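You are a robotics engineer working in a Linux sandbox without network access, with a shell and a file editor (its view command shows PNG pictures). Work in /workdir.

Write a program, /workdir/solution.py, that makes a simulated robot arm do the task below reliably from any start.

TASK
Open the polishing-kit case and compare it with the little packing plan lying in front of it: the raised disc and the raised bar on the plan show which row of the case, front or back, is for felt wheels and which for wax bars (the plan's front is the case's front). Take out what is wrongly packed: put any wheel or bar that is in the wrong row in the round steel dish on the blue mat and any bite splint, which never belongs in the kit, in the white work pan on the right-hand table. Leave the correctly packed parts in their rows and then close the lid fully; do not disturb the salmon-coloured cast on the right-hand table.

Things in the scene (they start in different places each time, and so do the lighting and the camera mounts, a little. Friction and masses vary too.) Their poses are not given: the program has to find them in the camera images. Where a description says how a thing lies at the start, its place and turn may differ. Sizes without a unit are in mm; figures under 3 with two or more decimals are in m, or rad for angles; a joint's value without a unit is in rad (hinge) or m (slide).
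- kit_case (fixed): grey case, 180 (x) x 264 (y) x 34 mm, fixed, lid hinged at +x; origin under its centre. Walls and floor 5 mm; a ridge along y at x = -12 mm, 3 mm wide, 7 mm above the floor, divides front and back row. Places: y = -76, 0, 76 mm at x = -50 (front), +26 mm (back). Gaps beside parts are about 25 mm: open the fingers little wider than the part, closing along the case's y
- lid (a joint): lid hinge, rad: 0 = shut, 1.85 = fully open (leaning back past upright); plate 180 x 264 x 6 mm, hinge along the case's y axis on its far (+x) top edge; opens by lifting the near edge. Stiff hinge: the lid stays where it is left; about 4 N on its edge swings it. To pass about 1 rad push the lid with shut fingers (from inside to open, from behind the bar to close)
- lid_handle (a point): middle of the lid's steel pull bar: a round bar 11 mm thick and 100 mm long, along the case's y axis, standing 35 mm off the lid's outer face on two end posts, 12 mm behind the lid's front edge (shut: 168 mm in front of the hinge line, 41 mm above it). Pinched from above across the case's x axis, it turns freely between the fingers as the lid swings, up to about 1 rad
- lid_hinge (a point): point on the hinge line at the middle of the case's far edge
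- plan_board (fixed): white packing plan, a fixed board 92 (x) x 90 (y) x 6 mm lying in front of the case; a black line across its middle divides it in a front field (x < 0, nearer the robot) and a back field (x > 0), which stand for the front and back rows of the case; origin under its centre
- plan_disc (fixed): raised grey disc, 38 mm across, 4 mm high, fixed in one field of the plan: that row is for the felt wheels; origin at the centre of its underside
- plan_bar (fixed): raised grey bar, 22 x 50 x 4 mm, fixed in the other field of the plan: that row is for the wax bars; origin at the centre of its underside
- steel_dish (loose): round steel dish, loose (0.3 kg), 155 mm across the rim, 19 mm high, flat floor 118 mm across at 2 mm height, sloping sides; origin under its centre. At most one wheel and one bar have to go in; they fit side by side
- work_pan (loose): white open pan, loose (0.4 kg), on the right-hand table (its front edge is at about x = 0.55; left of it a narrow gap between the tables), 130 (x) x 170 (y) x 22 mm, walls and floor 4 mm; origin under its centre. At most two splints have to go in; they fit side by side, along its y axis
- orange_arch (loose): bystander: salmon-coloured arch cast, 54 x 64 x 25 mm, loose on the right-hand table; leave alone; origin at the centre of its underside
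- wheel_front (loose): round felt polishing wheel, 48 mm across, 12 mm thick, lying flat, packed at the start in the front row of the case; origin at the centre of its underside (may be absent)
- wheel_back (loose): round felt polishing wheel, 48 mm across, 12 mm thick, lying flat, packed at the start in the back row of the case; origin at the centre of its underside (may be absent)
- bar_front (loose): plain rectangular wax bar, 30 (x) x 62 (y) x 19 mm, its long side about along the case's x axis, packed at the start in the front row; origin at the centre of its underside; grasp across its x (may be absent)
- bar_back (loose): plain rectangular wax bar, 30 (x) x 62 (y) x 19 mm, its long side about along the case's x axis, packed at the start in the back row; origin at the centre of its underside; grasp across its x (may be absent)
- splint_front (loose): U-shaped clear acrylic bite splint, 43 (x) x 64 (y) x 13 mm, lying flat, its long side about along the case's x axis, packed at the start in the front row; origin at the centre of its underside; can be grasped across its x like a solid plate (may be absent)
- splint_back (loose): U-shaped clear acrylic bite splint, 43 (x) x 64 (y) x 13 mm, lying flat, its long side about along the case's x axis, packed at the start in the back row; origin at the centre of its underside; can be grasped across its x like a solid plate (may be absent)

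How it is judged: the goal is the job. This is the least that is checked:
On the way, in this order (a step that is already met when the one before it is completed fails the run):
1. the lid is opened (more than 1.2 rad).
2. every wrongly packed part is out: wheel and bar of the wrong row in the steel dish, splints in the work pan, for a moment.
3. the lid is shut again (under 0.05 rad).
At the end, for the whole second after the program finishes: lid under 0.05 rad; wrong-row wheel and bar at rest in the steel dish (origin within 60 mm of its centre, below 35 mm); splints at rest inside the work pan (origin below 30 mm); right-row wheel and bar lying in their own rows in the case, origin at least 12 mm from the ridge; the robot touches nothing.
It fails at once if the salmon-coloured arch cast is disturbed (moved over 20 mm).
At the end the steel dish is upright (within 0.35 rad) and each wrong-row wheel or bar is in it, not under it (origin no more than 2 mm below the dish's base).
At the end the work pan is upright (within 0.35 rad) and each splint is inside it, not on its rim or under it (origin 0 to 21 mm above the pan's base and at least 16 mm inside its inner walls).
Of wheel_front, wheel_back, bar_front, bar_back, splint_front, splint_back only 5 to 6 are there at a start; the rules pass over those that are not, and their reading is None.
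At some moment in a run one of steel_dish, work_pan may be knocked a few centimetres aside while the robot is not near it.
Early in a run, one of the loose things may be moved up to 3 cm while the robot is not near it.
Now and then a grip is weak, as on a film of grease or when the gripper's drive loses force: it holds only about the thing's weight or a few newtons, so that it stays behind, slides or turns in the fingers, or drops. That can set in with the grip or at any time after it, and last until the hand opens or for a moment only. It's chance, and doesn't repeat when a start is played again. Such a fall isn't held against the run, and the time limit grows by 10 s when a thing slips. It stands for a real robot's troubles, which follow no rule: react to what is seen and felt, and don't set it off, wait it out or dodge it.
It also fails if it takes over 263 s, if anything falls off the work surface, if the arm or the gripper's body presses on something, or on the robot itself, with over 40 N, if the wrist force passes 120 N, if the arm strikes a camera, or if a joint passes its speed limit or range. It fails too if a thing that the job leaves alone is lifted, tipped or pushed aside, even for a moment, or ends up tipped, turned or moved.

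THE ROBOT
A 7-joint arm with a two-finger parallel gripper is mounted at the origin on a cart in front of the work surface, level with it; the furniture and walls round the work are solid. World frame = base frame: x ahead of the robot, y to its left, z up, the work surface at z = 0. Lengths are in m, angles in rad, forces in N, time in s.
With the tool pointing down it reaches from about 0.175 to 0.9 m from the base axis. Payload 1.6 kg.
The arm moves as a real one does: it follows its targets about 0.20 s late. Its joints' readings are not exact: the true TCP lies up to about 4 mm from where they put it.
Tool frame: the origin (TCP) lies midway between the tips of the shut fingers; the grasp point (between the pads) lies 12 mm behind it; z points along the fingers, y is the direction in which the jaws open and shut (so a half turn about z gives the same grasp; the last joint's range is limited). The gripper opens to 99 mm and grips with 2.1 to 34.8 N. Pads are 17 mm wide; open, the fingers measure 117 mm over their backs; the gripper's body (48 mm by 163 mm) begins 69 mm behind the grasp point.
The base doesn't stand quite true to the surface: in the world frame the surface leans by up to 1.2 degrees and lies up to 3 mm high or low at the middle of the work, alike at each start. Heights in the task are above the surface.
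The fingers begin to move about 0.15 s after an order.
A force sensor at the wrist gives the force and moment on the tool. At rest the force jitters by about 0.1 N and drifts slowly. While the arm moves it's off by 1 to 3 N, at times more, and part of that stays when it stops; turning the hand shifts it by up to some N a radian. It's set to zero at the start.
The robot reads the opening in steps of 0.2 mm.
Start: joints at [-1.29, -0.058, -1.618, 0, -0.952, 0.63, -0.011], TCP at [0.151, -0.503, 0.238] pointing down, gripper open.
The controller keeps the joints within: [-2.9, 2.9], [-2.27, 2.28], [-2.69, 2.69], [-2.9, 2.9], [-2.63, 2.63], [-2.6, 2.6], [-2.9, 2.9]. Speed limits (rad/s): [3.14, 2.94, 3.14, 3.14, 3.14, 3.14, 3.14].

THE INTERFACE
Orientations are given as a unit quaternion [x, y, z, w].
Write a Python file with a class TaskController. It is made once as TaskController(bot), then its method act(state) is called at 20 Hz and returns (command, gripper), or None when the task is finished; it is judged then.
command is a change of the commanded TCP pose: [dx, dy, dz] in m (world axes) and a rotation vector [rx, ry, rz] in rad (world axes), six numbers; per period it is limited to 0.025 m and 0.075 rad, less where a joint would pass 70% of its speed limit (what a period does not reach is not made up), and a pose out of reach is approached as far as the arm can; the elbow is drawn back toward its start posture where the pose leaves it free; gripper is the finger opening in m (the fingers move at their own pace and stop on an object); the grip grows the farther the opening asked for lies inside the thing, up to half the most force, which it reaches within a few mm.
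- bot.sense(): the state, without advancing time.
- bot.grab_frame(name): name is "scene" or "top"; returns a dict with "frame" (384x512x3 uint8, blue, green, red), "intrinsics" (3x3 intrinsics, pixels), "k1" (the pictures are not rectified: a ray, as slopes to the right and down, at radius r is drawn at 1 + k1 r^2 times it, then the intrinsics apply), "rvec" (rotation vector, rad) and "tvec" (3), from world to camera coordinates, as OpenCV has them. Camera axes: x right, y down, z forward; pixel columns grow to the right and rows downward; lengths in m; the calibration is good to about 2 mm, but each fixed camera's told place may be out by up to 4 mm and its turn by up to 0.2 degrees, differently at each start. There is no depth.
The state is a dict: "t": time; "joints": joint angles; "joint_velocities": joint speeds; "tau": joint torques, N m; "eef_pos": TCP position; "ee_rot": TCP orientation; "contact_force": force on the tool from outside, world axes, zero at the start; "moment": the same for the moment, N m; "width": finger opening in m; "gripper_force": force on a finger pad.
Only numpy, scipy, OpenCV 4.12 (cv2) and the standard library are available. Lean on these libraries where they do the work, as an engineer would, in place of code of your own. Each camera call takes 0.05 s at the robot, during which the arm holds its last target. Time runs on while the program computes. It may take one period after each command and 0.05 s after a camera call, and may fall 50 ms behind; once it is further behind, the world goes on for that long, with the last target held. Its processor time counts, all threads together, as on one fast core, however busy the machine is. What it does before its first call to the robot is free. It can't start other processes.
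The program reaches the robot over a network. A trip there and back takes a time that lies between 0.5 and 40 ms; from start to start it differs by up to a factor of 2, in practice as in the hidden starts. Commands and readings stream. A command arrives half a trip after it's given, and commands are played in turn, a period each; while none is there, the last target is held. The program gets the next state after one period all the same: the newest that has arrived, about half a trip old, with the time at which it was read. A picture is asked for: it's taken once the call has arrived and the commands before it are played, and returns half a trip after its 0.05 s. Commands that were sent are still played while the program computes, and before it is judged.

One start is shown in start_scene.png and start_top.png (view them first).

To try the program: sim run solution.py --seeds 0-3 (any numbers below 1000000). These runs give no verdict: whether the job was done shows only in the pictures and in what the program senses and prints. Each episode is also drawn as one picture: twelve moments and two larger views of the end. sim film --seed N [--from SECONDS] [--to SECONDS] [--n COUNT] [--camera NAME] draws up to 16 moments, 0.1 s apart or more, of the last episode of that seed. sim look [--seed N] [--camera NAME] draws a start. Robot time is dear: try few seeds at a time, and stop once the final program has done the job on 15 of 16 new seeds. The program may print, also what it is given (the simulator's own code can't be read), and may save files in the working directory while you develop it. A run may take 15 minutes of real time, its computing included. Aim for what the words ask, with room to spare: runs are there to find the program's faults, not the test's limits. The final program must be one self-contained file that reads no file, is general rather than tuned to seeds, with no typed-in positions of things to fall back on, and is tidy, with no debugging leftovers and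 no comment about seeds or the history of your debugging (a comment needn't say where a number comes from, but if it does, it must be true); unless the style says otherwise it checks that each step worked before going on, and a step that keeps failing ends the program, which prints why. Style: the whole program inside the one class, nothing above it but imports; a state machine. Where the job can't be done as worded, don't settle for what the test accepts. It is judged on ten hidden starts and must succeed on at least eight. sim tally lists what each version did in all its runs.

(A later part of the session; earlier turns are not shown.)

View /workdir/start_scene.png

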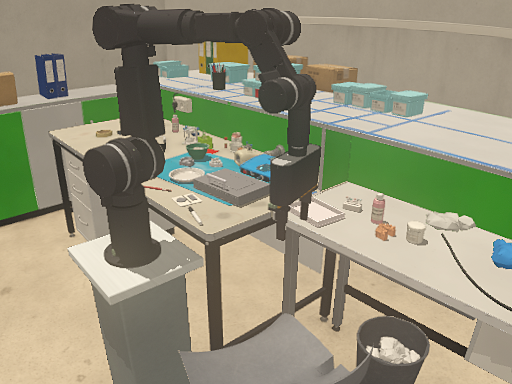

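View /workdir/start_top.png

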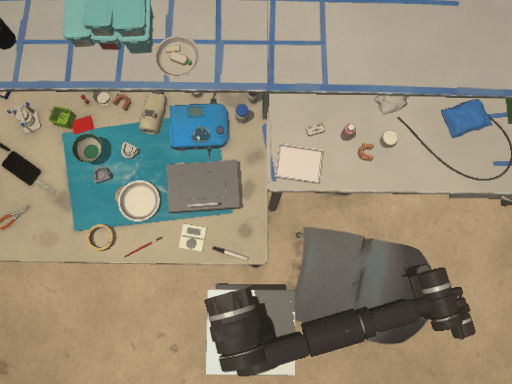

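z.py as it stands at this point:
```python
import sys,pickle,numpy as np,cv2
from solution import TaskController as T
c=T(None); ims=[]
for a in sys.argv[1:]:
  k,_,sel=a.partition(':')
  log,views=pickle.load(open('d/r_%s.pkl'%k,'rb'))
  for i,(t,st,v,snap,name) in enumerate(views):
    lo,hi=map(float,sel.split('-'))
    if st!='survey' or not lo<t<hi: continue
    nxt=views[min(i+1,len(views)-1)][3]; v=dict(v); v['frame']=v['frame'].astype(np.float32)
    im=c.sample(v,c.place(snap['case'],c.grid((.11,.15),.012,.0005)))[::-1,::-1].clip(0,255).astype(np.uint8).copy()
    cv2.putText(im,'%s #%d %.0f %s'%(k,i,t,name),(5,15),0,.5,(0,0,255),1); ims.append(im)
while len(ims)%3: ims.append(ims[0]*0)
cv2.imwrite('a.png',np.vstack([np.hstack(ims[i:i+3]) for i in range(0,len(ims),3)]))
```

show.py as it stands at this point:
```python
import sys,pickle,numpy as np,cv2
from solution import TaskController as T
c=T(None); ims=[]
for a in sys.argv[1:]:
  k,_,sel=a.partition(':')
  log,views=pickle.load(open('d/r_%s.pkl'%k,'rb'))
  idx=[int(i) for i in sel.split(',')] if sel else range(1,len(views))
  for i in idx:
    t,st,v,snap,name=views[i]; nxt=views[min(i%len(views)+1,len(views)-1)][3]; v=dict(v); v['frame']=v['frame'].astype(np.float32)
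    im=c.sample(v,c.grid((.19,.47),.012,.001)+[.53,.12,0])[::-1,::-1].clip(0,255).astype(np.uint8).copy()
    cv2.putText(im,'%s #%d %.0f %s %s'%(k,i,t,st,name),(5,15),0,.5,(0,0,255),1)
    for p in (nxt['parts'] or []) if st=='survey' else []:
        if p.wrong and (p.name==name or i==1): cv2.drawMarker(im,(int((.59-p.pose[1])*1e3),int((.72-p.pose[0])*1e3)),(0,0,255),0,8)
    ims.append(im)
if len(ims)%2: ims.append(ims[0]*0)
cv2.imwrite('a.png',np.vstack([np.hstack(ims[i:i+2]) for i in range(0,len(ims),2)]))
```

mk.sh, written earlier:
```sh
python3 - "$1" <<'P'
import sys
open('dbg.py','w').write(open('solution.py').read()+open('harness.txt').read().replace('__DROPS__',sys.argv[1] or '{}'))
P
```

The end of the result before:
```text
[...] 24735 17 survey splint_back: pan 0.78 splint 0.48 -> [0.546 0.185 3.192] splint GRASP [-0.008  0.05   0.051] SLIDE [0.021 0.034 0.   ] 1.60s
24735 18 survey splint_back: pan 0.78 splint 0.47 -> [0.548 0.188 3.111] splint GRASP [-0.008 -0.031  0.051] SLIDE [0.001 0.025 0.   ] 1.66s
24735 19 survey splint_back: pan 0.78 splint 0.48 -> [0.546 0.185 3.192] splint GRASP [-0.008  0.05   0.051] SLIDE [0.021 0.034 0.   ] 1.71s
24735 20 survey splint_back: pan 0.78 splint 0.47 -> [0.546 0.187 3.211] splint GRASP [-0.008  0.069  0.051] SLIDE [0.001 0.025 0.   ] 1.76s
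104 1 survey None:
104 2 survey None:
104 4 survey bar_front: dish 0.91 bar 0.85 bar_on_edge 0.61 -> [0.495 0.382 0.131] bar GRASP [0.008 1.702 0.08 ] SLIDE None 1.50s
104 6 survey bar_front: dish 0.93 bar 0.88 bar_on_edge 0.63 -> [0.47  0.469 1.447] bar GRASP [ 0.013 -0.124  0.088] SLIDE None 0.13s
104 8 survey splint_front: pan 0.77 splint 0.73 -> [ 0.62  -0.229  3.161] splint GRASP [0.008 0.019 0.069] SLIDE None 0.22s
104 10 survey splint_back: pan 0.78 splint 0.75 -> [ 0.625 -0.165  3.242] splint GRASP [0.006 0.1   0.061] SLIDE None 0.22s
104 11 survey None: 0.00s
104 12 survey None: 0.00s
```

```bash
cd /workdir; sh mk.sh "{('c',1):lambda p,t:t>.05,('c',4):lambda p,t:t>.6,('c',6):lambda p,t:t>.6}"; sim run dbg.py --seeds 2,6 | grep -v 'grip 10.6\|lid 1.77'; python3 z.py 9447:30-140 24735:30-200
```

View /workdir/a.png

```text
seed 2: ran (189.97 s, 16.15 s of it while the program computed)
  peaks (forces smoothed over 0.04 s; joint_speed as a share of its limit): {'wrist_N': 24.26, 'joint_speed': 0.44}
  printed:
    [  0.1 s] plan: wheels front, bars back
    [ 26.2 s] in the case: bar_front (wrong), bar_back, wheel_front, wheel_back (wrong), splint_front (wrong)
          touch pick 4.5 w 56.1
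          grip 30.3 mm 17.3 N
          forced drop [0.457 0.131 0.061]
    [ 34.0 s] carry: bar_front slipped out of the fingers
          match survey bar 0.71 [0.452 0.096 3.011]
          match survey bar_on_edge 0.9 [0.452 0.1   3.011]
          touch slide_free 35.0 w 0.5
          match survey bar 0.7 [0.46  0.103 3.011]
          match survey bar_on_edge 0.87 [0.461 0.11  3.011]
          touch pick 4.6 w 31.0
          grip 18.7 mm 17.2 N
          touch put_down -0.4 w 18.7
    [ 68.4 s] the pan has moved by 46 mm
          match survey bar 0.73 [0.479 0.497 2.891]
          match survey bar_on_edge 0.82 [ 0.479  0.498 -0.12 ]
    [ 68.4 s] bar_front is in the dish
          touch pick 3.3 w 67.9
          grip 44.0 mm 17.4 N
          touch put_down -0.0 w 44.0
          match survey wheel 0.69 [0.474 0.454 1.451]
    [ 87.9 s] wheel_back is in the dish
          touch pick 3.1 w 64.9
          grip 41.6 mm 6.6 N
    [ 95.0 s] pick: splint_front slipped out of the fingers
          match survey splint 0.54 [0.472 0.252 2.88 ]
          touch slide_free 15.9 w 0.5
          match survey splint 0.68 [0.476 0.271 3.011]
          touch pick 14.1 w 59.0
          grip 0.5 mm 0.0 N
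    [120.5 s] pick: the fingers shut without meeting splint_front
          match survey splint 0.66 [0.474 0.264 2.749]
          touch slide_free 15.7 w 0.5
          match survey splint 0.63 [0.478 0.276 2.88 ]
          touch pick 3.1 w 64.9
          grip 43.1 mm 16.6 N
          forced drop [0.483 0.268 0.062]
    [148.4 s] carry: splint_front slipped out of the fingers
          match survey splint 0.49 [ 0.634 -0.14   5.629]
          touch pick 3.3 w 68.9
          grip 3.9 mm 24.1 N
    [161.1 s] pick: the fingers shut without meeting splint_front
          match survey pan 0.37 [ 0.584 -0.15  -0.   ]
    [164.4 s] the pan is hidden; keeping its last pose
          match survey splint 0.41 [ 0.284 -0.17   3.142]
    [172.3 s] pick: nothing was felt where a surface should be
          match survey pan 0.38 [ 0.584 -0.15  -0.   ]
    [174.8 s] the pan is hidden; keeping its last pose
          match survey splint 0.44 [ 0.334 -0.175  2.225]
    [183.6 s] pick: nothing was felt where a surface should be
          match survey pan 0.38 [ 0.584 -0.15  -0.   ]
    [187.0 s] the pan is hidden; keeping its last pose
          match survey splint 0.4 [ 0.334 -0.178  0.524]
    [187.0 s] giving up after 6 tries at pick; last trouble: pick: nothing was felt where a surface should be
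    file 9447
seed 6: ran (190.91 s, 9.16 s of it while the program computed)
  peaks (forces smoothed over 0.04 s; joint_speed as a share of its limit): {'wrist_N': 26.27, 'joint_speed': 0.38}
  printed:
    [  0.1 s] plan: wheels back, bars front
    [ 26.8 s] the dish has moved by 60 mm
    [ 26.8 s] in the case: bar_front, bar_back (wrong), wheel_front (wrong), wheel_back, splint_front (wrong), splint_back (wrong)
          touch pick 4.6 w 56.1
          grip 30.5 mm 17.2 N
          forced drop [0.543 0.069 0.061]
    [ 34.6 s] carry: bar_back slipped out of the fingers
          match survey bar 0.87 [0.546 0.046 0.   ]
          match survey bar_on_edge 0.65 [ 0.261 -0.158  2.618]
          touch pick 4.7 w 37.9
          grip 30.5 mm 17.0 N
          touch put_down -0.8 w 30.5
          match survey bar 0.86 [ 0.507  0.477 -0.035]
          match survey bar_on_edge 0.64 [ 0.507  0.48  -0.035]
    [ 59.3 s] bar_back is in the dish
          touch pick 4.6 w 65.9
          grip 44.0 mm 17.4 N
          touch put_down -0.3 w 44.0
          match survey wheel 0.61 [0.507 0.429 1.535]
    [ 79.0 s] wheel_front is in the dish
          touch pick 3.8 w 68.9
          grip 41.6 mm 17.1 N
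          forced drop [0.473 0.13  0.062]
    [ 87.3 s] carry: splint_front slipped out of the fingers
          match survey splint 0.55 [0.464 0.092 3.272]
          touch pick 4.4 w 68.9
          grip 42.6 mm 16.8 N
          touch put_down 6.4 w 42.6
          match survey splint 0.77 [ 0.624 -0.33   2.911]
    [111.2 s] splint_front is in the pan
          touch pick 3.1 w 66.9
          grip 41.3 mm 17.2 N
          forced drop [0.546 0.203 0.062]
    [120.0 s] carry: splint_back slipped out of the fingers
          match survey splint 0.48 [0.548 0.186 3.142]
          touch slide_free 23.5 w 0.5
          match survey splint 0.57 [0.545 0.188 3.142]
          touch slide_free 16.0 w 0.5
          match survey splint 0.6 [0.55  0.21  3.272]
          touch pick 3.2 w 61.0
          grip 41.3 mm 17.2 N
          touch put_down 5.6 w 41.3
          match survey splint 0.77 [ 0.633 -0.266  3.042]
    [169.6 s] splint_back is in the pan
          lid 0.01 -> 0.00
          touch press_lid 40.0 w 0.5
    [189.6 s] done: the wrongly packed parts are out and the lid is shut
    file 24735
seed 2 drawn, picture: /workdir/pics/film_21_2.png
seed 6 drawn, picture: /workdir/pics/film_21_6.png
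2 run
```

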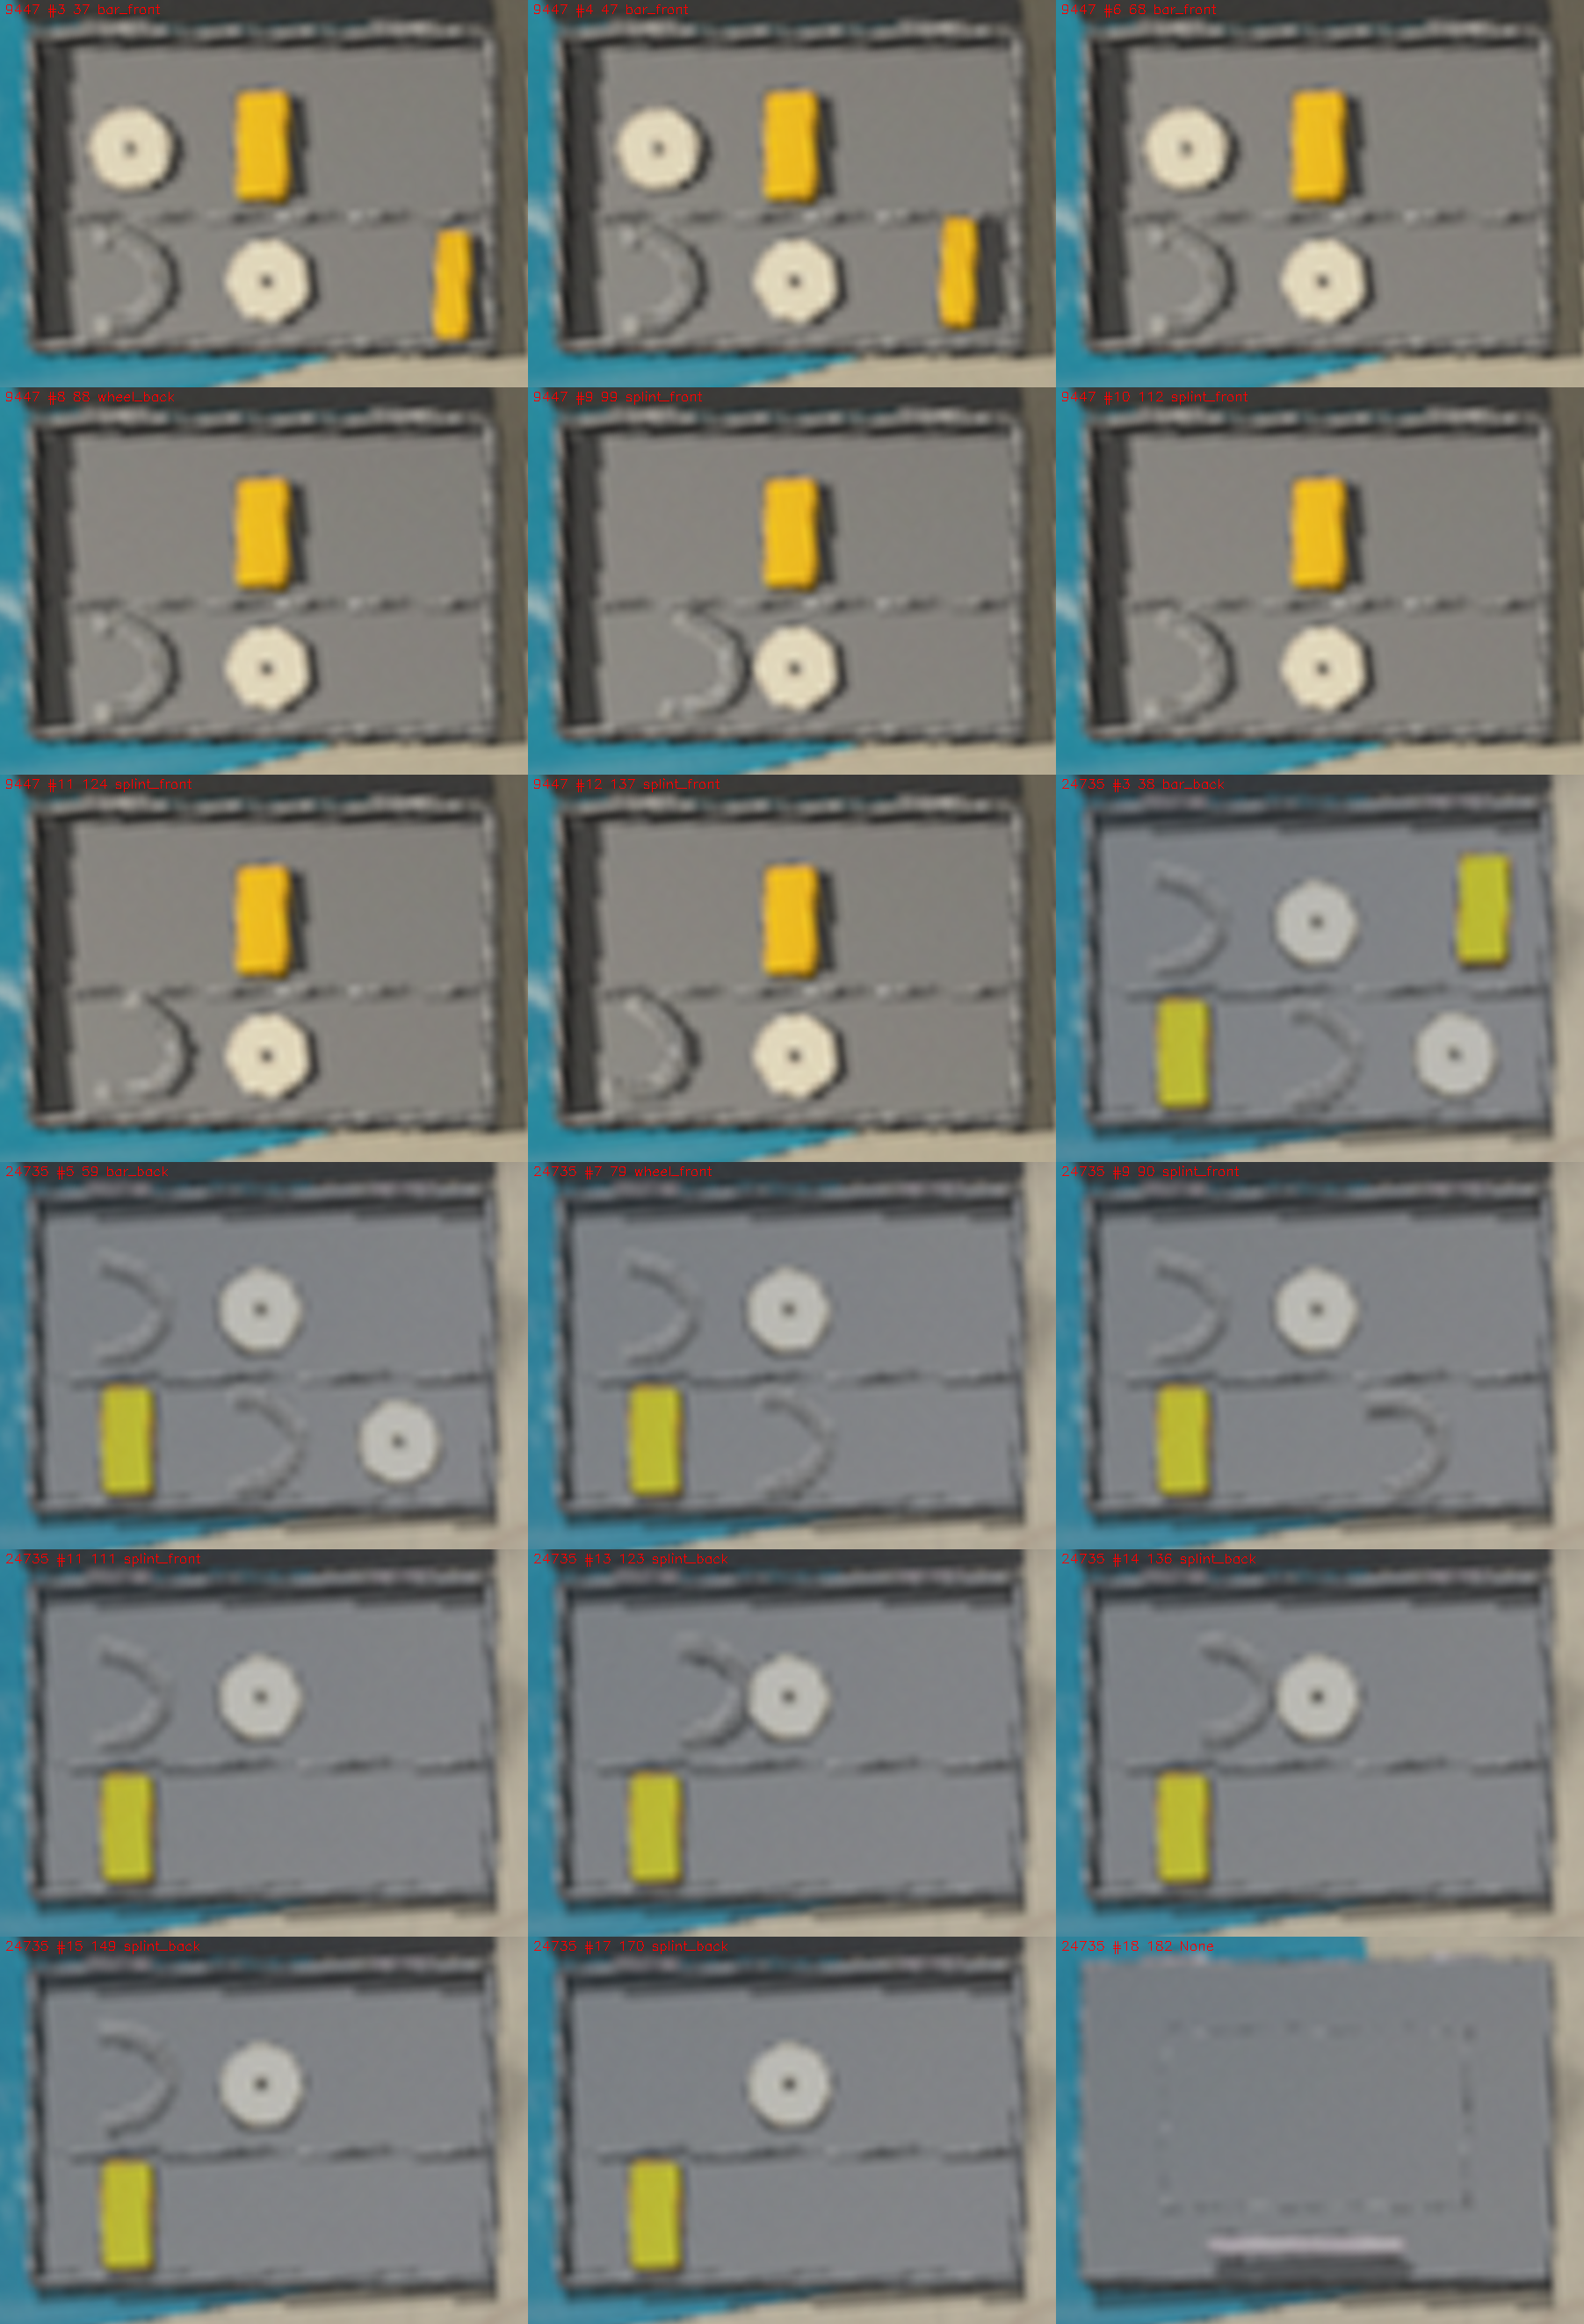

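```bash
cd /workdir; python3 - <<'E'
import pickle,numpy as np
np.set_printoptions(precision=3,suppress=True,linewidth=200)
log,views=pickle.load(open('d/r_9447.pkl','rb'))
print([(i,round(v[0]),v[1]) for i,v in enumerate(views)])
for s,st,o in log:
    if 93.6<st['t']<95.5: print(s,round(st['t'],2),st['eef_pos'],round(st['width'],4),round(st['gripper_force'],1),st['contact_force'].round(1))
E
python3 show.py 9447:12,14,15,16
```

View /workdir/a.png

```bash
cd /workdir; cat solution.py
```

```text
[(0, 0, 'locate'), (1, 26, 'survey'), (2, 33, 'carry'), (3, 37, 'survey'), (4, 47, 'survey'), (5, 57, 'carry'), (6, 68, 'survey'), (7, 76, 'carry'), (8, 88, 'survey'), (9, 99, 'survey'), (10, 112, 'survey'), (11, 124, 'survey'), (12, 137, 'survey'), (13, 147, 'carry'), (14, 152, 'survey'), (15, 164, 'survey'), (16, 175, 'survey'), (17, 187, 'survey')]
pick 93.62 [0.473 0.277 0.005] 0.0649 8.1 [-3.5  0.5 16.3]
pick 93.67 [0.473 0.277 0.005] 0.0649 2.6 [-2.3  0.6  5.4]
pick 93.72 [0.473 0.277 0.005] 0.0649 0.3 [-0.3  1.   0.6]
pick 93.77 [0.473 0.277 0.005] 0.0649 0.0 [-0.   1.3 -0.1]
pick 93.82 [0.473 0.277 0.006] 0.0649 0.0 [ 0.   1.3 -0. ]
pick 93.87 [0.473 0.277 0.006] 0.0649 0.0 [-0.1  1.5  0.1]
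pick 93.92 [0.473 0.277 0.006] 0.0649 0.0 [-0.1  1.5  0. ]
pick 93.97 [0.473 0.277 0.006] 0.0649 0.0 [-0.1  1.3 -0.1]
pick 94.02 [0.473 0.277 0.006] 0.0649 0.0 [-0.1  1.4 -0.2]
pick 94.07 [0.472 0.277 0.007] 0.062 0.0 [ 0.1  1.4 -0.1]
pick 94.12 [0.472 0.276 0.007] 0.0522 0.1 [ 0.2  2.1 -0.2]
pick 94.17 [0.472 0.276 0.007] 0.0421 17.3 [-0.1  1.4 -0.2]
pick 94.22 [0.472 0.276 0.007] 0.0418 17.1 [-0.1  1.4 -0.2]
pick 94.27 [0.472 0.276 0.007] 0.0418 17.1 [-0.1  1.5 -0.3]
pick 94.32 [0.472 0.276 0.007] 0.0418 17.1 [ 0.1  1.5 -0.3]
pick 94.37 [0.472 0.277 0.007] 0.0411 13.0 [0.7 1.3 1.7]
pick 94.42 [0.473 0.277 0.007] 0.0416 7.1 [-0.4  1.5  1.1]
pick 94.47 [0.473 0.277 0.007] 0.0416 6.6 [-0.2  1.5  0.5]
pick 94.52 [0.473 0.277 0.007] 0.0416 6.6 [-0.2  1.5  0.5]
pick 94.57 [0.473 0.277 0.007] 0.0416 6.6 [-0.2  1.5  0.4]
pick 94.62 [0.473 0.277 0.007] 0.0416 6.6 [-0.1  1.4  0.6]
pick 94.67 [0.473 0.277 0.007] 0.0416 6.6 [-0.1  1.5  0.5]
pick 94.72 [0.473 0.277 0.007] 0.0416 6.6 [-0.   1.7  0.2]
pick 94.77 [0.472 0.276 0.008] 0.0413 6.6 [-0.   1.6 -0.1]
pick 94.82 [0.472 0.276 0.009] 0.0411 6.6 [-0.3  1.6 -0.2]
pick 94.87 [0.472 0.276 0.012] 0.0408 6.6 [-0.1  1.9 -0. ]
pick 94.92 [0.472 0.276 0.015] 0.0394 6.5 [0.  1.9 2.8]
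pick 94.97 [0.473 0.277 0.02 ] 0.0194 0.0 [ 0.   1.5 -0.9]
recover 95.02 [0.473 0.277 0.025] 0.0069 0.0 [0.2 1.5 0.1]
recover 95.07 [0.473 0.277 0.03 ] 0.0025 0.0 [-0.3  1.2 -0.3]
recover 95.12 [0.473 0.277 0.035] 0.0007 0.0 [0.2 1.5 0.2]
recover 95.17 [0.473 0.277 0.04 ] 0.0005 0.0 [-0.1  1.8  0.4]
recover 95.22 [0.474 0.277 0.043] 0.0034 0.0 [0.  1.7 0.3]
recover 95.27 [0.474 0.277 0.045] 0.0123 0.0 [-0.2  1.5  0.3]
recover 95.32 [0.473 0.277 0.046] 0.0165 0.0 [-0.2  1.7  0.1]
recover 95.37 [0.473 0.277 0.046] 0.0182 0.0 [-0.2  1.6 -0.1]
recover 95.42 [0.473 0.277 0.046] 0.0187 0.0 [-0.   1.8  0. ]
recover 95.47 [0.472 0.277 0.046] 0.0187 0.0 [ 0.2  1.7 -0.1]
```

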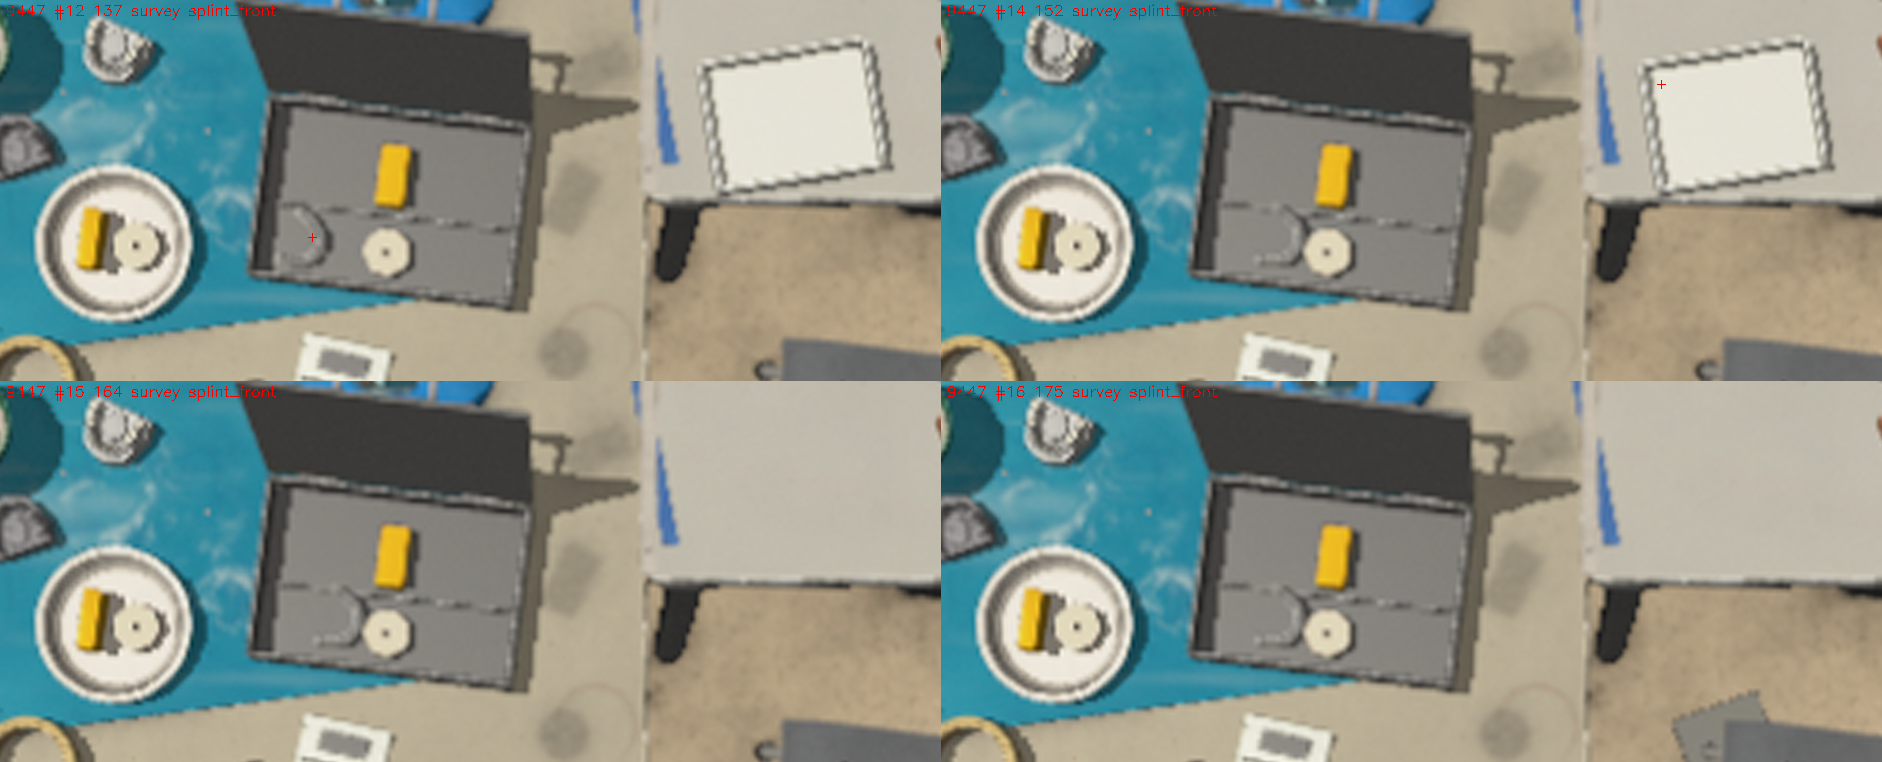

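```text
from collections import Counter
from itertools import product
from types import SimpleNamespace

import cv2
import numpy as np
from scipy.optimize import least_squares
from scipy.spatial.transform import Rotation


class TaskController:
    """Opens the polishing kit, takes out what is wrongly packed and shuts it again.

    locate -> register -> survey -> open_lid                    -> survey
                                 -> pick -> carry -> put_down   -> survey
                                 -> slide_free                  -> survey
                                 -> close_lid                   -> survey
                                 -> press_lid -> end

    Each state is a generator that yields one command a period and returns the next state.
    A state whose check fails raises RuntimeError, which leads through `recover` to another try.

    A pose is (x, y, yaw) as the top camera sees it; `offset`, found by touching the case, takes
    camera positions to the arm's. The hand points down; at heading 0 its jaws close along y.
    """

    RATE = 20
    MAX_TRIES = 6

    # Outlines as rounded boxes: half length (x), half width (y), corner radius.
    SHAPE = {
        "case": (0.090, 0.132, 0), "plan": (0.046, 0.045, 0),
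        "plan_disc": (0.019, 0.019, 0.019), "plan_bar": (0.011, 0.025, 0),
        "dish": (0.0775, 0.0775, 0.0775), "pan": (0.063, 0.083, 0),
        "wheel": (0.024, 0.024, 0.024), "bar": (0.031, 0.015, 0.002), "splint": (0.032, 0.0215, 0.005),
        "bar_on_edge": (0.031, 0.0095, 0.002),
    }
    # The height at which each outline is seen, and the match score from which it counts as found.
    SEEN_AT = {"case": 0.040, "plan": 0.006, "plan_disc": 0.009, "plan_bar": 0.009, "dish": 0.019,
               "pan": 0.015, "wheel": 0.014, "bar": 0.017, "bar_on_edge": 0.022, "splint": 0.011}
    FOUND = {"case": 0.55, "plan": 0.3, "dish": 0.45, "pan": 0.45, "wheel": 0.57, "bar": 0.68, "splint": 0.36}
    FOUND_AGAIN = {"wheel": 0.35, "bar": 0.4, "splint": 0.27}
    PIXEL = 0.0015

    ROW_X = {"front": -0.050, "back": 0.026}
    PLACE_Y = (-0.076, 0.0, 0.076)
    RIDGE_X = -0.012
    CASE_FLOOR = 0.005
    LID_TOP = 0.040
    HINGE = np.array([0.090, 0.0, 0.034])
    HANDLE = np.array([-0.168, 0.0, 0.041])
    LID_OPEN = 1.77
    LID_CLEAR = 1.65
    LID_AJAR = 0.15

    TRAY_OF = {"wheel": "dish", "bar": "dish", "splint": "pan"}
    TRAY_ROOM = {"dish": (0.062, 0.062, 0.062), "pan": (0.061, 0.081, 0)}
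    TRAY_FLOOR = {"dish": 0.002, "pan": 0.004}

    PAD_WIDTH = 0.017
    FINGER_THICKNESS = 0.009
    SHUT_TIPS = (0.0083, 0.0070)
    BODY = (0.024, 0.082, 0.01)
    RELEASE_GAP = 0.004
    CARRY_Z = 0.062
    FLY_Z = 0.26
    PARK = np.array([0.25, -0.16, FLY_Z])

    def __init__(self, bot):
        self.bot = bot
        self.machine = self.run()
        self.now = None
        self.offset = None
        self.lid = 0.0
        self.trays = {}
        self.parts = None
        self.part = None

    def act(self, state):
        self.now = state
        return next(self.machine, None)

    def run(self):
        self.take_over()
        self.opening = self.now["width"]
        tries = Counter()
        state, why = "locate", "the camera shows that it has not worked"
        while state:
            step = (state, self.part and self.part.name)
            tries[step] += state != "survey"
            if tries[step] > self.MAX_TRIES:
                self.say(f"giving up after {self.MAX_TRIES} tries at {state}; last trouble: {why}")
                return
            try:
                state = yield from getattr(self, state)()
            except RuntimeError as trouble:
                why = f"{state}: {trouble}"
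                self.say(why)
                state = "recover"

    def say(self, text):
        print(f"[{self.now['t']:5.1f} s] {text}")

    # ---------------------------------------------------------------- states

    def locate(self):
        """Find the case, the dish and the pan, and read the plan."""
        yield from self.wait(0.1)
        view = self.look()
        turns = np.arange(-0.5, 0.51, 0.05)
        self.case = self.fit_case(view, self.find(view, "case", (0.52, 0.24, 0), (0.16, 0.22), turns))
        self.trays["dish"] = self.find(view, "dish", (0.52, 0.38, 0), (0.22, 0.32))
        self.trays["pan"] = self.find(view, "pan", (0.66, -0.28, 0), (0.12, 0.26), turns)
        self.row_of = self.read_plan(view)
        self.say(f"plan: wheels {self.row_of['wheel']}, bars {self.row_of['bar']}")
        return "register"

    def register(self):
        """Touch the lid and two walls to learn where the arm finds what the camera sees."""
        half_x, half_y, _ = self.SHAPE["case"]
        self.opening = 0.0
        self.lid_spot = self.place(self.case, [-0.065, -0.105, 0])
        yield from self.fly(self.lid_spot + [0, 0, self.LID_TOP + 0.018], self.case[2] + np.pi / 2)
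        self.shut_z = (yield from self.touch([0, 0, -1], 0.03, back=0.015))[2]
        shift = np.zeros(3)
        for axis, spot in enumerate(([-half_x - self.SHUT_TIPS[1], -0.105, 0], [-0.065, -half_y - self.SHUT_TIPS[0], 0])):
            inward = self.place((0, 0, self.case[2]), np.eye(3)[axis])
            expected = self.place(self.case, spot)
            start = expected - 0.018 * inward
            yield from self.move(self.at_height(start, self.shut_z + 0.015), settle=0)
            yield from self.move(self.at_height(start, self.shut_z - 0.010))
            contact = yield from self.touch(inward, 0.036, back=0.008)
            shift += inward * ((contact - expected) @ inward)
            yield from self.move(self.at_height(self.target, self.shut_z + 0.015), settle=0)
        shift[2] = self.shut_z - self.LID_TOP
        if np.abs(shift).max() > 0.015:
            raise RuntimeError("the case is not felt where it is seen")
        self.offset = shift
        yield from self.move(self.at_height(self.target, 0.11), settle=0)
        return "open_lid"

    def open_lid(self):
        yield from self.swing_lid(self.LID_OPEN)
        return "survey"

    def survey(self):
        """Get out of the camera's way, see what the last step did and choose the next."""
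        yield from self.fly(self.PARK, 0.0)
        view = self.look()
        self.lid = self.lid_angle(view)
        if self.parts is not None and not self.unsorted():
            return "close_lid" if self.lid > self.LID_AJAR else "press_lid"
        if self.lid < self.LID_CLEAR:
            return "open_lid"
        for tray in self.trays:
            self.track_tray(view, tray)
        if self.parts is None:
            self.parts = self.take_inventory(view)
            self.packed_view = view
        while self.unsorted():
            self.part = self.part or self.unsorted()[0]
            self.track_part(view, self.part)
            if not self.in_tray(self.part):
                self.slide = self.plan_slide(self.part) if self.part.handled else None
                return "pick" if self.slide is None else "slide_free"
            self.say(f"{self.part.name} is in the {self.part.tray}")
            self.part.done = True
            self.part.in_tray_at = self.relative(self.trays[self.part.tray], self.part.pose)
            self.part = None
        return "close_lid"

    def slide_free(self):
        """Draw a part that has fallen against something into the open, with the fingertips on top of it."""
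        part = self.part
        part.slides += 1
        self.opening = 0.0
        yield from self.fly(self.at_height(part.pose + self.offset, self.CARRY_Z), self.case[2])
        free = self.now["contact_force"][2]
        yield from self.touch([0, 0, -1], 0.075, back=-0.0005)
        periods = round(np.linalg.norm(self.slide) / 0.02 * self.RATE)
        for _ in range(periods):
            rise = 3e-5 * (self.now["contact_force"][2] - free - 5.0)
            yield self.command(self.target + self.slide / periods + [0, 0, rise], self.heading)
        yield from self.wait(0.25)
        yield from self.move(self.at_height(self.target, self.CARRY_Z), speed=0.12, settle=0)
        return "survey"

    def pick(self):
        """Feel for the floor with a finger on each side of the part, grip and lift."""
        part = self.part
        _, heading, self.opening, part.held_shape = self.plan_grasp(part, self.obstacles(part), part.pose)
        side_step = (0, 0.006, -0.006)[part.misses % 3]
        spot = self.place((*part.pose[:2], heading), [0, side_step, 0]) + self.offset
        in_place = not part.handled
        yield from self.fly(spot + [0, 0, 0.036 if in_place else self.CARRY_Z], heading)
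        contact = yield from self.touch([0, 0, -1], 0.075, back=0.002)
        if in_place and contact[2] - self.offset[2] > self.CASE_FLOOR + 0.007:
            part.misses += 1
            self.opening = self.now["width"]
            yield from self.move(self.at_height(self.target, self.CARRY_Z), settle=0)
            raise RuntimeError(f"a finger came down on something beside {part.name}")
        part.handled = True
        part.in_tray_at = None
        yield from self.grip()
        if self.now["width"] < 0.008:
            part.misses += 1
            if part.kind == "splint" and part.misses >= 3 and not part.felt and len(self.parts) == 6:
                self.parts = [p for p in self.parts if p is not part]
                self.part = None
                raise RuntimeError(f"what looked like {part.name} is an empty place")
            raise RuntimeError(f"the fingers shut without meeting {part.name}")
        part.felt = True
        self.held_width = self.now["width"]
        yield from self.move(self.at_height(self.target, self.CARRY_Z), speed=0.12, settle=0.15, holding=True)
        return "carry"

    def carry(self):
        """Take the part low over the tables and past the lid, with a fresh look at its tray."""
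        part = self.part
        side = 1 if self.relative(self.case, self.trays[part.tray])[1] > 0 else -1
        x, y, _ = self.relative(self.case, self.target - self.offset)
        square = self.nearest_heading(self.case[2])
        self.track_tray(self.look(), part.tray, least=0.012)
        part.pose = self.plan_set_down(part, side)
        spot = self.at_height(part.pose + self.offset, self.CARRY_Z)
        route = []
        if side * y < 0.23:
            if abs(self.heading - square) > 0.2:
                yield from self.move(self.over_case(min(x, 0), y), settle=0, holding=True)
                yield from self.move(self.target, square, settle=0, holding=True)
            if part.tray == "pan":
                route = [self.over_case(0.04, min(y, -0.16)), self.over_case(0.065, -0.235)]
            else:
                route = [self.over_case(min(x, 0.03), max(y, 0.16))]
        yield from self.move([*route, spot], speed=0.25, settle=0, holding=True)
        yield from self.move(self.at_height(spot, 0.045), self.nearest_heading(part.pose[2]), holding=True)
        return "put_down"

    def put_down(self):
        """Lower the part until it rests on something and let go."""
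        part = self.part
        contact = yield from self.touch([0, 0, -1], 0.055, back=0.0005, holding=True)
        if contact[2] - self.offset[2] > self.TRAY_FLOOR[part.tray] + 0.019:
            self.say(f"{part.name} came to rest above the floor of the {part.tray}")
        part.in_tray_at = self.relative(self.trays[part.tray], part.pose)
        self.opening = self.now["width"] + 2 * self.RELEASE_GAP
        yield from self.wait(0.5)
        yield from self.move(self.at_height(self.target, self.CARRY_Z), speed=0.12, settle=0)
        return "survey"

    def close_lid(self):
        yield from self.swing_lid(0.01)
        return "survey"

    def press_lid(self):
        """Press the lid home and check that it lies as low as it did at the start."""
        self.opening = 0.0
        yield from self.fly(self.at_height(self.lid_spot, self.shut_z + 0.04), self.case[2] + np.pi / 2)
        contact = yield from self.touch([0, 0, -1], 0.05, back=0.005, force=11.0)
        yield from self.move(self.at_height(self.target, 0.15))
        gap = contact[2] - self.shut_z
        if abs(gap) > 0.003:
            raise RuntimeError(f"the lid is felt {1000 * gap:.1f} mm off its shut height")
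        self.say("done: the wrongly packed parts are out and the lid is shut")
        return None

    def recover(self):
        """Let go of anything between the fingers, rise, and start again from a fresh look."""
        if self.opening == 0 and self.now["width"] > 0.005:
            self.opening = self.now["width"] + 0.012
        yield from self.wait(0.5)
        if np.linalg.norm(self.now["eef_pos"] - self.target) > 0.004:
            self.take_over()
        if self.offset is not None:
            return "survey"
        yield from self.fly(self.PARK, 0.0)
        return "locate"

    def unsorted(self):
        return [p for p in self.parts if p.wrong and not p.done]

    # ---------------------------------------------------------------- motion

    def take_over(self):
        """Take the measured pose as the commanded one."""
        self.target = np.array(self.now["eef_pos"])
        self.rotation = Rotation.from_quat(self.now["ee_rot"])
        x, y, _ = self.rotation.apply([-1, 0, 0])
        self.heading = np.arctan2(y, x)

    def command(self, target, heading):
        rotation = Rotation.from_euler("yz", [np.pi, heading])
        change = np.r_[target - self.target, (rotation * self.rotation.inv()).as_rotvec()]
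        self.target, self.heading, self.rotation = np.array(target), heading, rotation
        return change, self.opening

    def wait(self, seconds):
        for _ in range(round(seconds * self.RATE)):
            yield self.command(self.target, self.heading)

    def move(self, points, heading=None, speed=0.35, settle=0.4, holding=False):
        """Go smoothly through one or more points; stop on a collision or when a held part is lost."""
        path = np.vstack([self.target, points])
        along = np.r_[0, np.cumsum(np.linalg.norm(np.diff(path, axis=0), axis=1))]
        first = self.heading
        turn = 0.0 if heading is None else heading - first
        seconds = max(1.5 * along[-1] / speed, 2 * np.sqrt(along[-1]), 1.25 * abs(turn))
        periods = int(seconds * self.RATE) + 1
        free = np.array(self.now["contact_force"])
        for i in range(1, periods + round(settle * self.RATE) + 1):
            u = min(i / periods, 1)
            u = u * u * (3 - 2 * u)
            yield self.command([np.interp(u * along[-1], along, c) for c in path.T], first + u * turn)
            if np.linalg.norm(self.now["contact_force"] - free) > 28:
                yield self.command(self.now["eef_pos"], self.heading)
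                raise RuntimeError("the hand ran into something")
            if holding:
                self.check_hold()
        if settle >= 0.4 and np.linalg.norm(self.now["eef_pos"] - self.target) > 0.006:
            raise RuntimeError("the arm did not arrive")
< truncated lines 321-471 >
...--------------------------------- seeing

    def look(self):
        view = dict(self.bot.grab_frame("top"))
        view["frame"] = view["frame"].astype(np.float32)
        return view

    def read_plan(self, view):
        ahead = self.place(self.case, [-0.19, 0, 0])
        board = self.find(view, "plan", (*ahead[:2], 0), (0.08, 0.16), np.arange(-0.5, 0.51, 0.05))
        score = {}
        for mark, (row, x) in product(("plan_disc", "plan_bar"), (("front", -0.023), ("back", 0.023))):
            field = (*self.place(board, [x, 0, 0])[:2], board[2])
            score[mark, row] = self.match(view, mark, field, (0.007, 0.018))[0]
        lead = score["plan_disc", "front"] + score["plan_bar", "back"] - score["plan_disc", "back"] - score["plan_bar", "front"]
        if abs(lead) < 0.25:
            raise RuntimeError("the plan cannot be read")
        return {"wheel": "front", "bar": "back"} if lead > 0 else {"wheel": "back", "bar": "front"}

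    def take_inventory(self, view):
        """Find what is in each row; the solid parts first, as their edges could pass for a splint."""
        parts = []
        tilts = np.arange(-0.3, 0.31, 0.05)
        turns = {"bar": tilts, "wheel": (0,), "splint": np.r_[tilts[::2], tilts[::2] + np.pi]}

        def counts(points):
            return self.clear_of(parts, points) & (self.box_distance(self.relative(self.case, points), (0.083, 0.116, 0.02)) < 0)

        for kind, (row, x) in product(turns, self.ROW_X.items()):
            centre, reach = (x, 0.012) if row == "front" else (x + 0.009, 0.018)
            frame = (*self.place(self.case, [centre, 0, 0])[:2], self.case[2])
            score, pose = self.match(view, kind, frame, (reach, 0.1), turns[kind], counts)
            if score < self.FOUND[kind]:
                continue
            if kind == "splint":
                pose = self.fit_splint(view, pose)
                places = self.place(self.case, [[x, y, 0] for y in self.PLACE_Y]) + [0, 0, self.case[2]]
                nearest = min(places, key=lambda p: np.linalg.norm(p[:2] - pose[:2]))
                if np.linalg.norm(nearest[:2] - pose[:2]) < 0.013:
                    pose = (np.array([*pose[:2], self.nearest_heading(pose[2])]) + nearest) / 2
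            parts.append(SimpleNamespace(
                name=f"{kind}_{row}", kind=kind, outline=kind, tray=self.TRAY_OF[kind], wrong=self.row_of.get(kind) != row,
                pose=pose, packed_at=pose, in_tray_at=None, handled=False, felt=False, done=False, misses=0, slides=0))
        if len(parts) < 5:
            raise RuntimeError(f"only {len(parts)} parts are seen in the case")
        self.say("in the case: " + ", ".join(p.name + (" (wrong)" if p.wrong else "") for p in parts))
        return parts

    def track_tray(self, view, tray, least=0.0):
        """Follow a tray that has been knocked by more than `least`, and with it the parts it holds."""
        turns = np.arange(-0.3, 0.31, 0.05) if tray == "pan" else (0,)

        def beside_arm(points):
            return cv2.erode(self.sample(view, points).max(-1), np.ones((7, 7))) > 50

        score, pose = self.match(view, tray, self.trays[tray], (0.1, 0.1), turns, beside_arm)
        if score < self.FOUND[tray]:
            self.say(f"the {tray} is hidden; keeping its last pose")
            return
        shift = np.linalg.norm(pose[:2] - self.trays[tray][:2])
        if shift < least:
            return
        if shift > 0.012:
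            self.say(f"the {tray} has moved by {1000 * shift:.0f} mm")
        self.trays[tray] = pose
        for part in self.parts or ():
            if part.tray == tray and part.in_tray_at is not None:
                part.pose = self.place(pose, part.in_tray_at) + [0, 0, pose[2]]

    def track_part(self, view, part):
        """Look for a part where it should be, and failing that wherever the picture has changed."""
        if not part.handled and self.changed(view, self.footprint(part)[None]).mean() < 0.25:
            return
        part.handled = True
        others = [p for p in self.parts if p is not part and (p.done or part.kind in (p.kind, "splint"))]
        as_packed = SimpleNamespace(outline=part.kind, pose=part.packed_at)

        def counts(points):
            new = cv2.dilate(self.changed(view, points).astype(np.uint8), np.ones((5, 5))) > 0
            return (new | ~self.clear_of([as_packed], points)) & self.clear_of(others, points)

        turns = np.arange(0, {"wheel": 0.1, "bar": np.pi, "splint": 2 * np.pi}[part.kind], np.pi / 24)
        outlines = ("bar", "bar_on_edge") if part.kind == "bar" else (part.kind,)
        areas = [((0.5, 0.1, 0), (0.25, 0.55))]
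        if part.in_tray_at is not None:
            areas.insert(0, (part.pose, (0.02, 0.02)))
        enough = self.FOUND_AGAIN[part.kind]
        for area in areas:
            fits = [(*self.match(view, outline, *area, turns, counts), outline) for outline in outlines]
            score, pose, outline = max(fits, key=lambda fit: fit[0])
            if score > enough + 0.05:
                break
        if score < enough:
            raise RuntimeError(f"{part.name} is nowhere to be seen")
        part.pose = self.fit_splint(view, pose) if part.kind == "splint" else pose
        part.outline = outline
        part.in_tray_at = None

    def changed(self, view, points):
        """Which points look different from when the case was first seen open."""
        return np.abs(self.sample(view, points) - self.sample(self.packed_view, points)).max(-1) > 7

    def lid_angle(self, view):
        """The angle, near the last known one, at which the lid's edges and pull bar best fit the picture."""
        field = self.edge_field(view["frame"], 4.0)
        lines = [([-0.18, -0.125, 0.003], [-0.18, 0.125, 0.003]),
                 (self.HANDLE - [0, 0.05, 0], self.HANDLE + [0, 0.05, 0]),
                 ([-0.18, -0.132, 0.003], [-0.04, -0.132, 0.003]), ([-0.18, 0.132, 0.003], [-0.04, 0.132, 0.003])]
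        points = np.array([np.linspace(*line, 30) for line in lines])
        field = cv2.GaussianBlur(field, (0, 0), 1.0)

        def fit(angle):
            uv = self.pixels(view, self.place(self.case, self.on_lid(points, angle)))
            du, dv = (uv[:, -1] - uv[:, 0]).T
            twice = 2 * np.arctan2(dv, du)
            seen = cv2.remap(field, uv[..., 0], uv[..., 1], cv2.INTER_LINEAR).mean(1)
            return (seen[:, 0] * np.cos(twice) + seen[:, 1] * np.sin(twice)) @ [1, 1, 0.5, 0.5]

        return max(np.arange(max(self.lid - 0.4, 0), min(self.lid + 0.2, 1.86), 0.01), key=fit)

    def find(self, view, kind, frame, reach, turns=(0,)):
        score, pose = self.match(view, kind, frame, reach, turns)
        if score < self.FOUND[kind]:
            raise RuntimeError(f"the {kind} is not seen")
        return pose

    def match(self, view, kind, frame, reach, turns=(0,), counts=None):
        """Score (at most 1) and pose of the best fit of an outline to the edge directions round `frame`."""
        shape = self.SHAPE[kind]
        margin = np.hypot(*shape[:2]) + 0.006
        patch = self.grid((margin, margin), 0, self.PIXEL)
        templates = []
        for turn in turns:
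            local = self.place((0, 0, -turn), patch)
            distance = self.arch_distance(local) if kind == "splint" else self.box_distance(local, shape)
            if kind == "splint":
                bands = [np.exp(-(distance / 0.006) ** 4) * (local[..., 1] > -0.017)]
            elif kind == "wheel":  # its rim and its centre hole
                bands = [np.exp(-((distance + inset) / 0.0022) ** 2) for inset in (0.0015, 0.0205)]
            else:
                bands = [np.exp(-(distance / 0.0025) ** 2)]
            weight = np.mean([band / band.sum() for band in bands], axis=0)
            templates.append(self.edge_field(distance, 1e-6) * weight[..., None])
        points = self.place(frame, self.grid(np.add(reach, margin), self.SEEN_AT[kind], self.PIXEL))
        field = self.edge_field(self.sample(view, points), 1.0 if kind == "splint" else 3.0)
        if counts:
            field *= counts(points)[..., None]
        return self.best_fit(field, templates, points, np.add(frame[2], turns))

    def fit_splint(self, view, pose):
        """Refine a clear splint's pose from the whole band that differs from its ground, tips included."""
        points = self.place(pose, self.grid((0.056, 0.056), self.SEEN_AT["splint"], self.PIXEL))
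        image = self.sample(view, points)
        ground = cv2.medianBlur(image.clip(0, 255).astype(np.uint8), 31)
        differs = np.clip(np.abs(image - ground).max(-1) / 14, 0, 1)
        turns = np.arange(-0.3, 0.31, 0.05)
        templates = []
        for turn in turns:
            local = self.place((0, 0, -turn), self.grid((0.046, 0.046), 0, self.PIXEL))
            to_tip = np.hypot(np.abs(local[..., 0]) - 0.0265, local[..., 1] + 0.017)
            distance = np.where(local[..., 1] > -0.017, np.abs(self.arch_distance(local)), to_tip)
            band, around = distance < 0.0055, (distance > 0.0065) & (distance < 0.014)
            templates.append(band / band.sum() - around / around.sum())
        return self.best_fit(differs, templates, points, pose[2] + turns)[1]

    def fit_case(self, view, pose):
        """Refine the case's pose from the first edge met on the way out from the middle of its shut lid."""
        half = self.SHAPE["case"]
        across = np.arange(-0.010, 0.0101, 0.0005)
        for _ in range(2):
            rows, shifts = [], []
            for axis, sign, share in product((0, 1), (-1, 1), np.linspace(-0.8, 0.8, 9)):
                points = np.full((7, len(across), 3), self.LID_TOP)
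                points[..., axis] = sign * (half[axis] + across)
                points[..., 1 - axis] = (share + np.linspace(-0.1, 0.1, 7)[:, None]) * half[1 - axis]
                profile = self.sample(view, self.place(pose, points)).mean(0)
                slope = np.linalg.norm(np.gradient(profile, axis=0), axis=1)
                inner = slope[1:-1]
                peaks = np.flatnonzero((inner >= slope[:-2]) & (inner > slope[2:]) & (inner > 0.35 * slope.max()))
                if len(peaks):
                    lever = share * half[1 - axis]
                    rows.append([1, 0, -lever] if axis == 0 else [0, 1, lever])
                    shifts.append(sign * across[peaks[0] + 1])
            dx, dy, turn = least_squares(lambda d: np.dot(rows, d) - shifts, np.zeros(3), loss="soft_l1", f_scale=0.001).x
            pose = self.place(pose, [dx, dy, pose[2] + turn])
        return pose

    @staticmethod
    def best_fit(image, templates, points, yaws):
        scores = np.array([cv2.matchTemplate(image.astype(np.float32), t.astype(np.float32), cv2.TM_CCORR) for t in templates])
        k, i, j = np.unravel_index(scores.argmax(), scores.shape)
        middle = len(templates[0]) // 2
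        return scores[k, i, j], np.array([*points[i + middle, j + middle, :2], yaws[k]])

    @staticmethod
    def edge_field(image, faint):
        """Edge direction as (cos, sin) of twice its angle, fading out for slopes below `faint`."""
        image = image.astype(np.float32)
        down, right = (np.atleast_3d(cv2.Scharr(image, -1, *order, scale=1 / 32)) for order in ((0, 1), (1, 0)))
        field = np.dstack([(down ** 2 - right ** 2).sum(-1), -2 * (down * right).sum(-1)])
        return field / (np.linalg.norm(field, axis=-1, keepdims=True) + faint ** 2)

    def sample(self, view, points):
        """The picture's colours at a 2-D array of world points."""
        uv = self.pixels(view, points)
        return cv2.remap(view["frame"], uv[..., 0], uv[..., 1], cv2.INTER_CUBIC, borderMode=cv2.BORDER_REPLICATE)

    @staticmethod
    def pixels(view, points):
        seen = points @ Rotation.from_rotvec(view["rvec"]).as_matrix().T + view["tvec"]
        ray = seen[..., :2] / seen[..., 2:]
        ray = ray * (1 + view["k1"] * (ray ** 2).sum(-1, keepdims=True))
        lens = np.asarray(view["intrinsics"])
        return (ray * np.diag(lens)[:2] + lens[:2, 2]).astype(np.float32)

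    # ---------------------------------------------------------------- geometry

    @staticmethod
    def place(pose, local):
        """Points given in the frame of a pose, in the world."""
        c, s = np.cos(pose[2]), np.sin(pose[2])
        return np.asarray(local, float) @ np.array([[c, s, 0], [-s, c, 0], [0, 0, 1]]) + [pose[0], pose[1], 0]

    def relative(self, frame, pose):
        """A pose, or the x and y of points, in the frame of another pose."""
        return self.place((0, 0, -frame[2]), np.subtract(pose, frame))

    @staticmethod
    def seen_from(poses, points):
        """The x and y of every point in the frame of every pose."""
        dx, dy = (points[None, :, i] - poses[:, None, i] for i in (0, 1))
        c, s = np.cos(poses[:, 2:]), np.sin(poses[:, 2:])
        return np.dstack([c * dx + s * dy, c * dy - s * dx])

    @staticmethod
    def at_height(point, z):
        return np.array([point[0], point[1], z])

    def over_case(self, x, y):
        return self.at_height(self.place(self.case, [x, y, 0]) + self.offset, self.CARRY_Z)

    def on_lid(self, points, angle):
        """Points of the lid, given from the hinge with the lid shut, in the case's frame."""
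        return np.asarray(points) @ Rotation.from_euler("y", angle).as_matrix().T + self.HINGE

    @staticmethod
    def grid(half, z, step):
        xs, ys = (np.arange(-round(h / step), round(h / step) + 1) * step for h in half)
        return np.stack(np.meshgrid(xs, ys, [z], indexing="ij"), -1)[:, :, 0]

    @staticmethod
    def box_distance(points, shape):
        """Signed distance from a rounded box, negative inside."""
        hx, hy, radius = shape
        beyond = np.abs(points[..., :2]) - [hx - radius, hy - radius]
        return np.linalg.norm(np.maximum(beyond, 0), axis=-1) + np.minimum(beyond.max(-1), 0) - radius

    @staticmethod
    def arch_distance(points):
        """Rough signed distance from the half ellipse that runs along the middle of a splint."""
        return 0.03 * (np.hypot(points[..., 0] / 0.0265, (points[..., 1] + 0.017) / 0.034) - 1)

    def rim(self, pose, shape):
        points = self.grid(shape[:2], 0, 0.001).reshape(-1, 3)
        return self.place(pose, points[np.abs(self.box_distance(points, shape)) < 0.0005][::3])

    def footprint(self, part):
        shape = self.SHAPE[part.outline]
        points = self.grid(shape[:2], 0, 0.004).reshape(-1, 3)
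        return self.place(part.pose, points[self.box_distance(points, shape) < 0.0015]) + [0, 0, self.SEEN_AT[part.kind]]

    def clear_of(self, parts, points):
        """Which points lie outside the outlines of all these parts, blur included."""
        clear = np.ones(points.shape[:-1], bool)
        for part in parts:
            clear &= self.box_distance(self.relative(part.pose, points), self.SHAPE[part.outline]) > 0.007
        return clear
```

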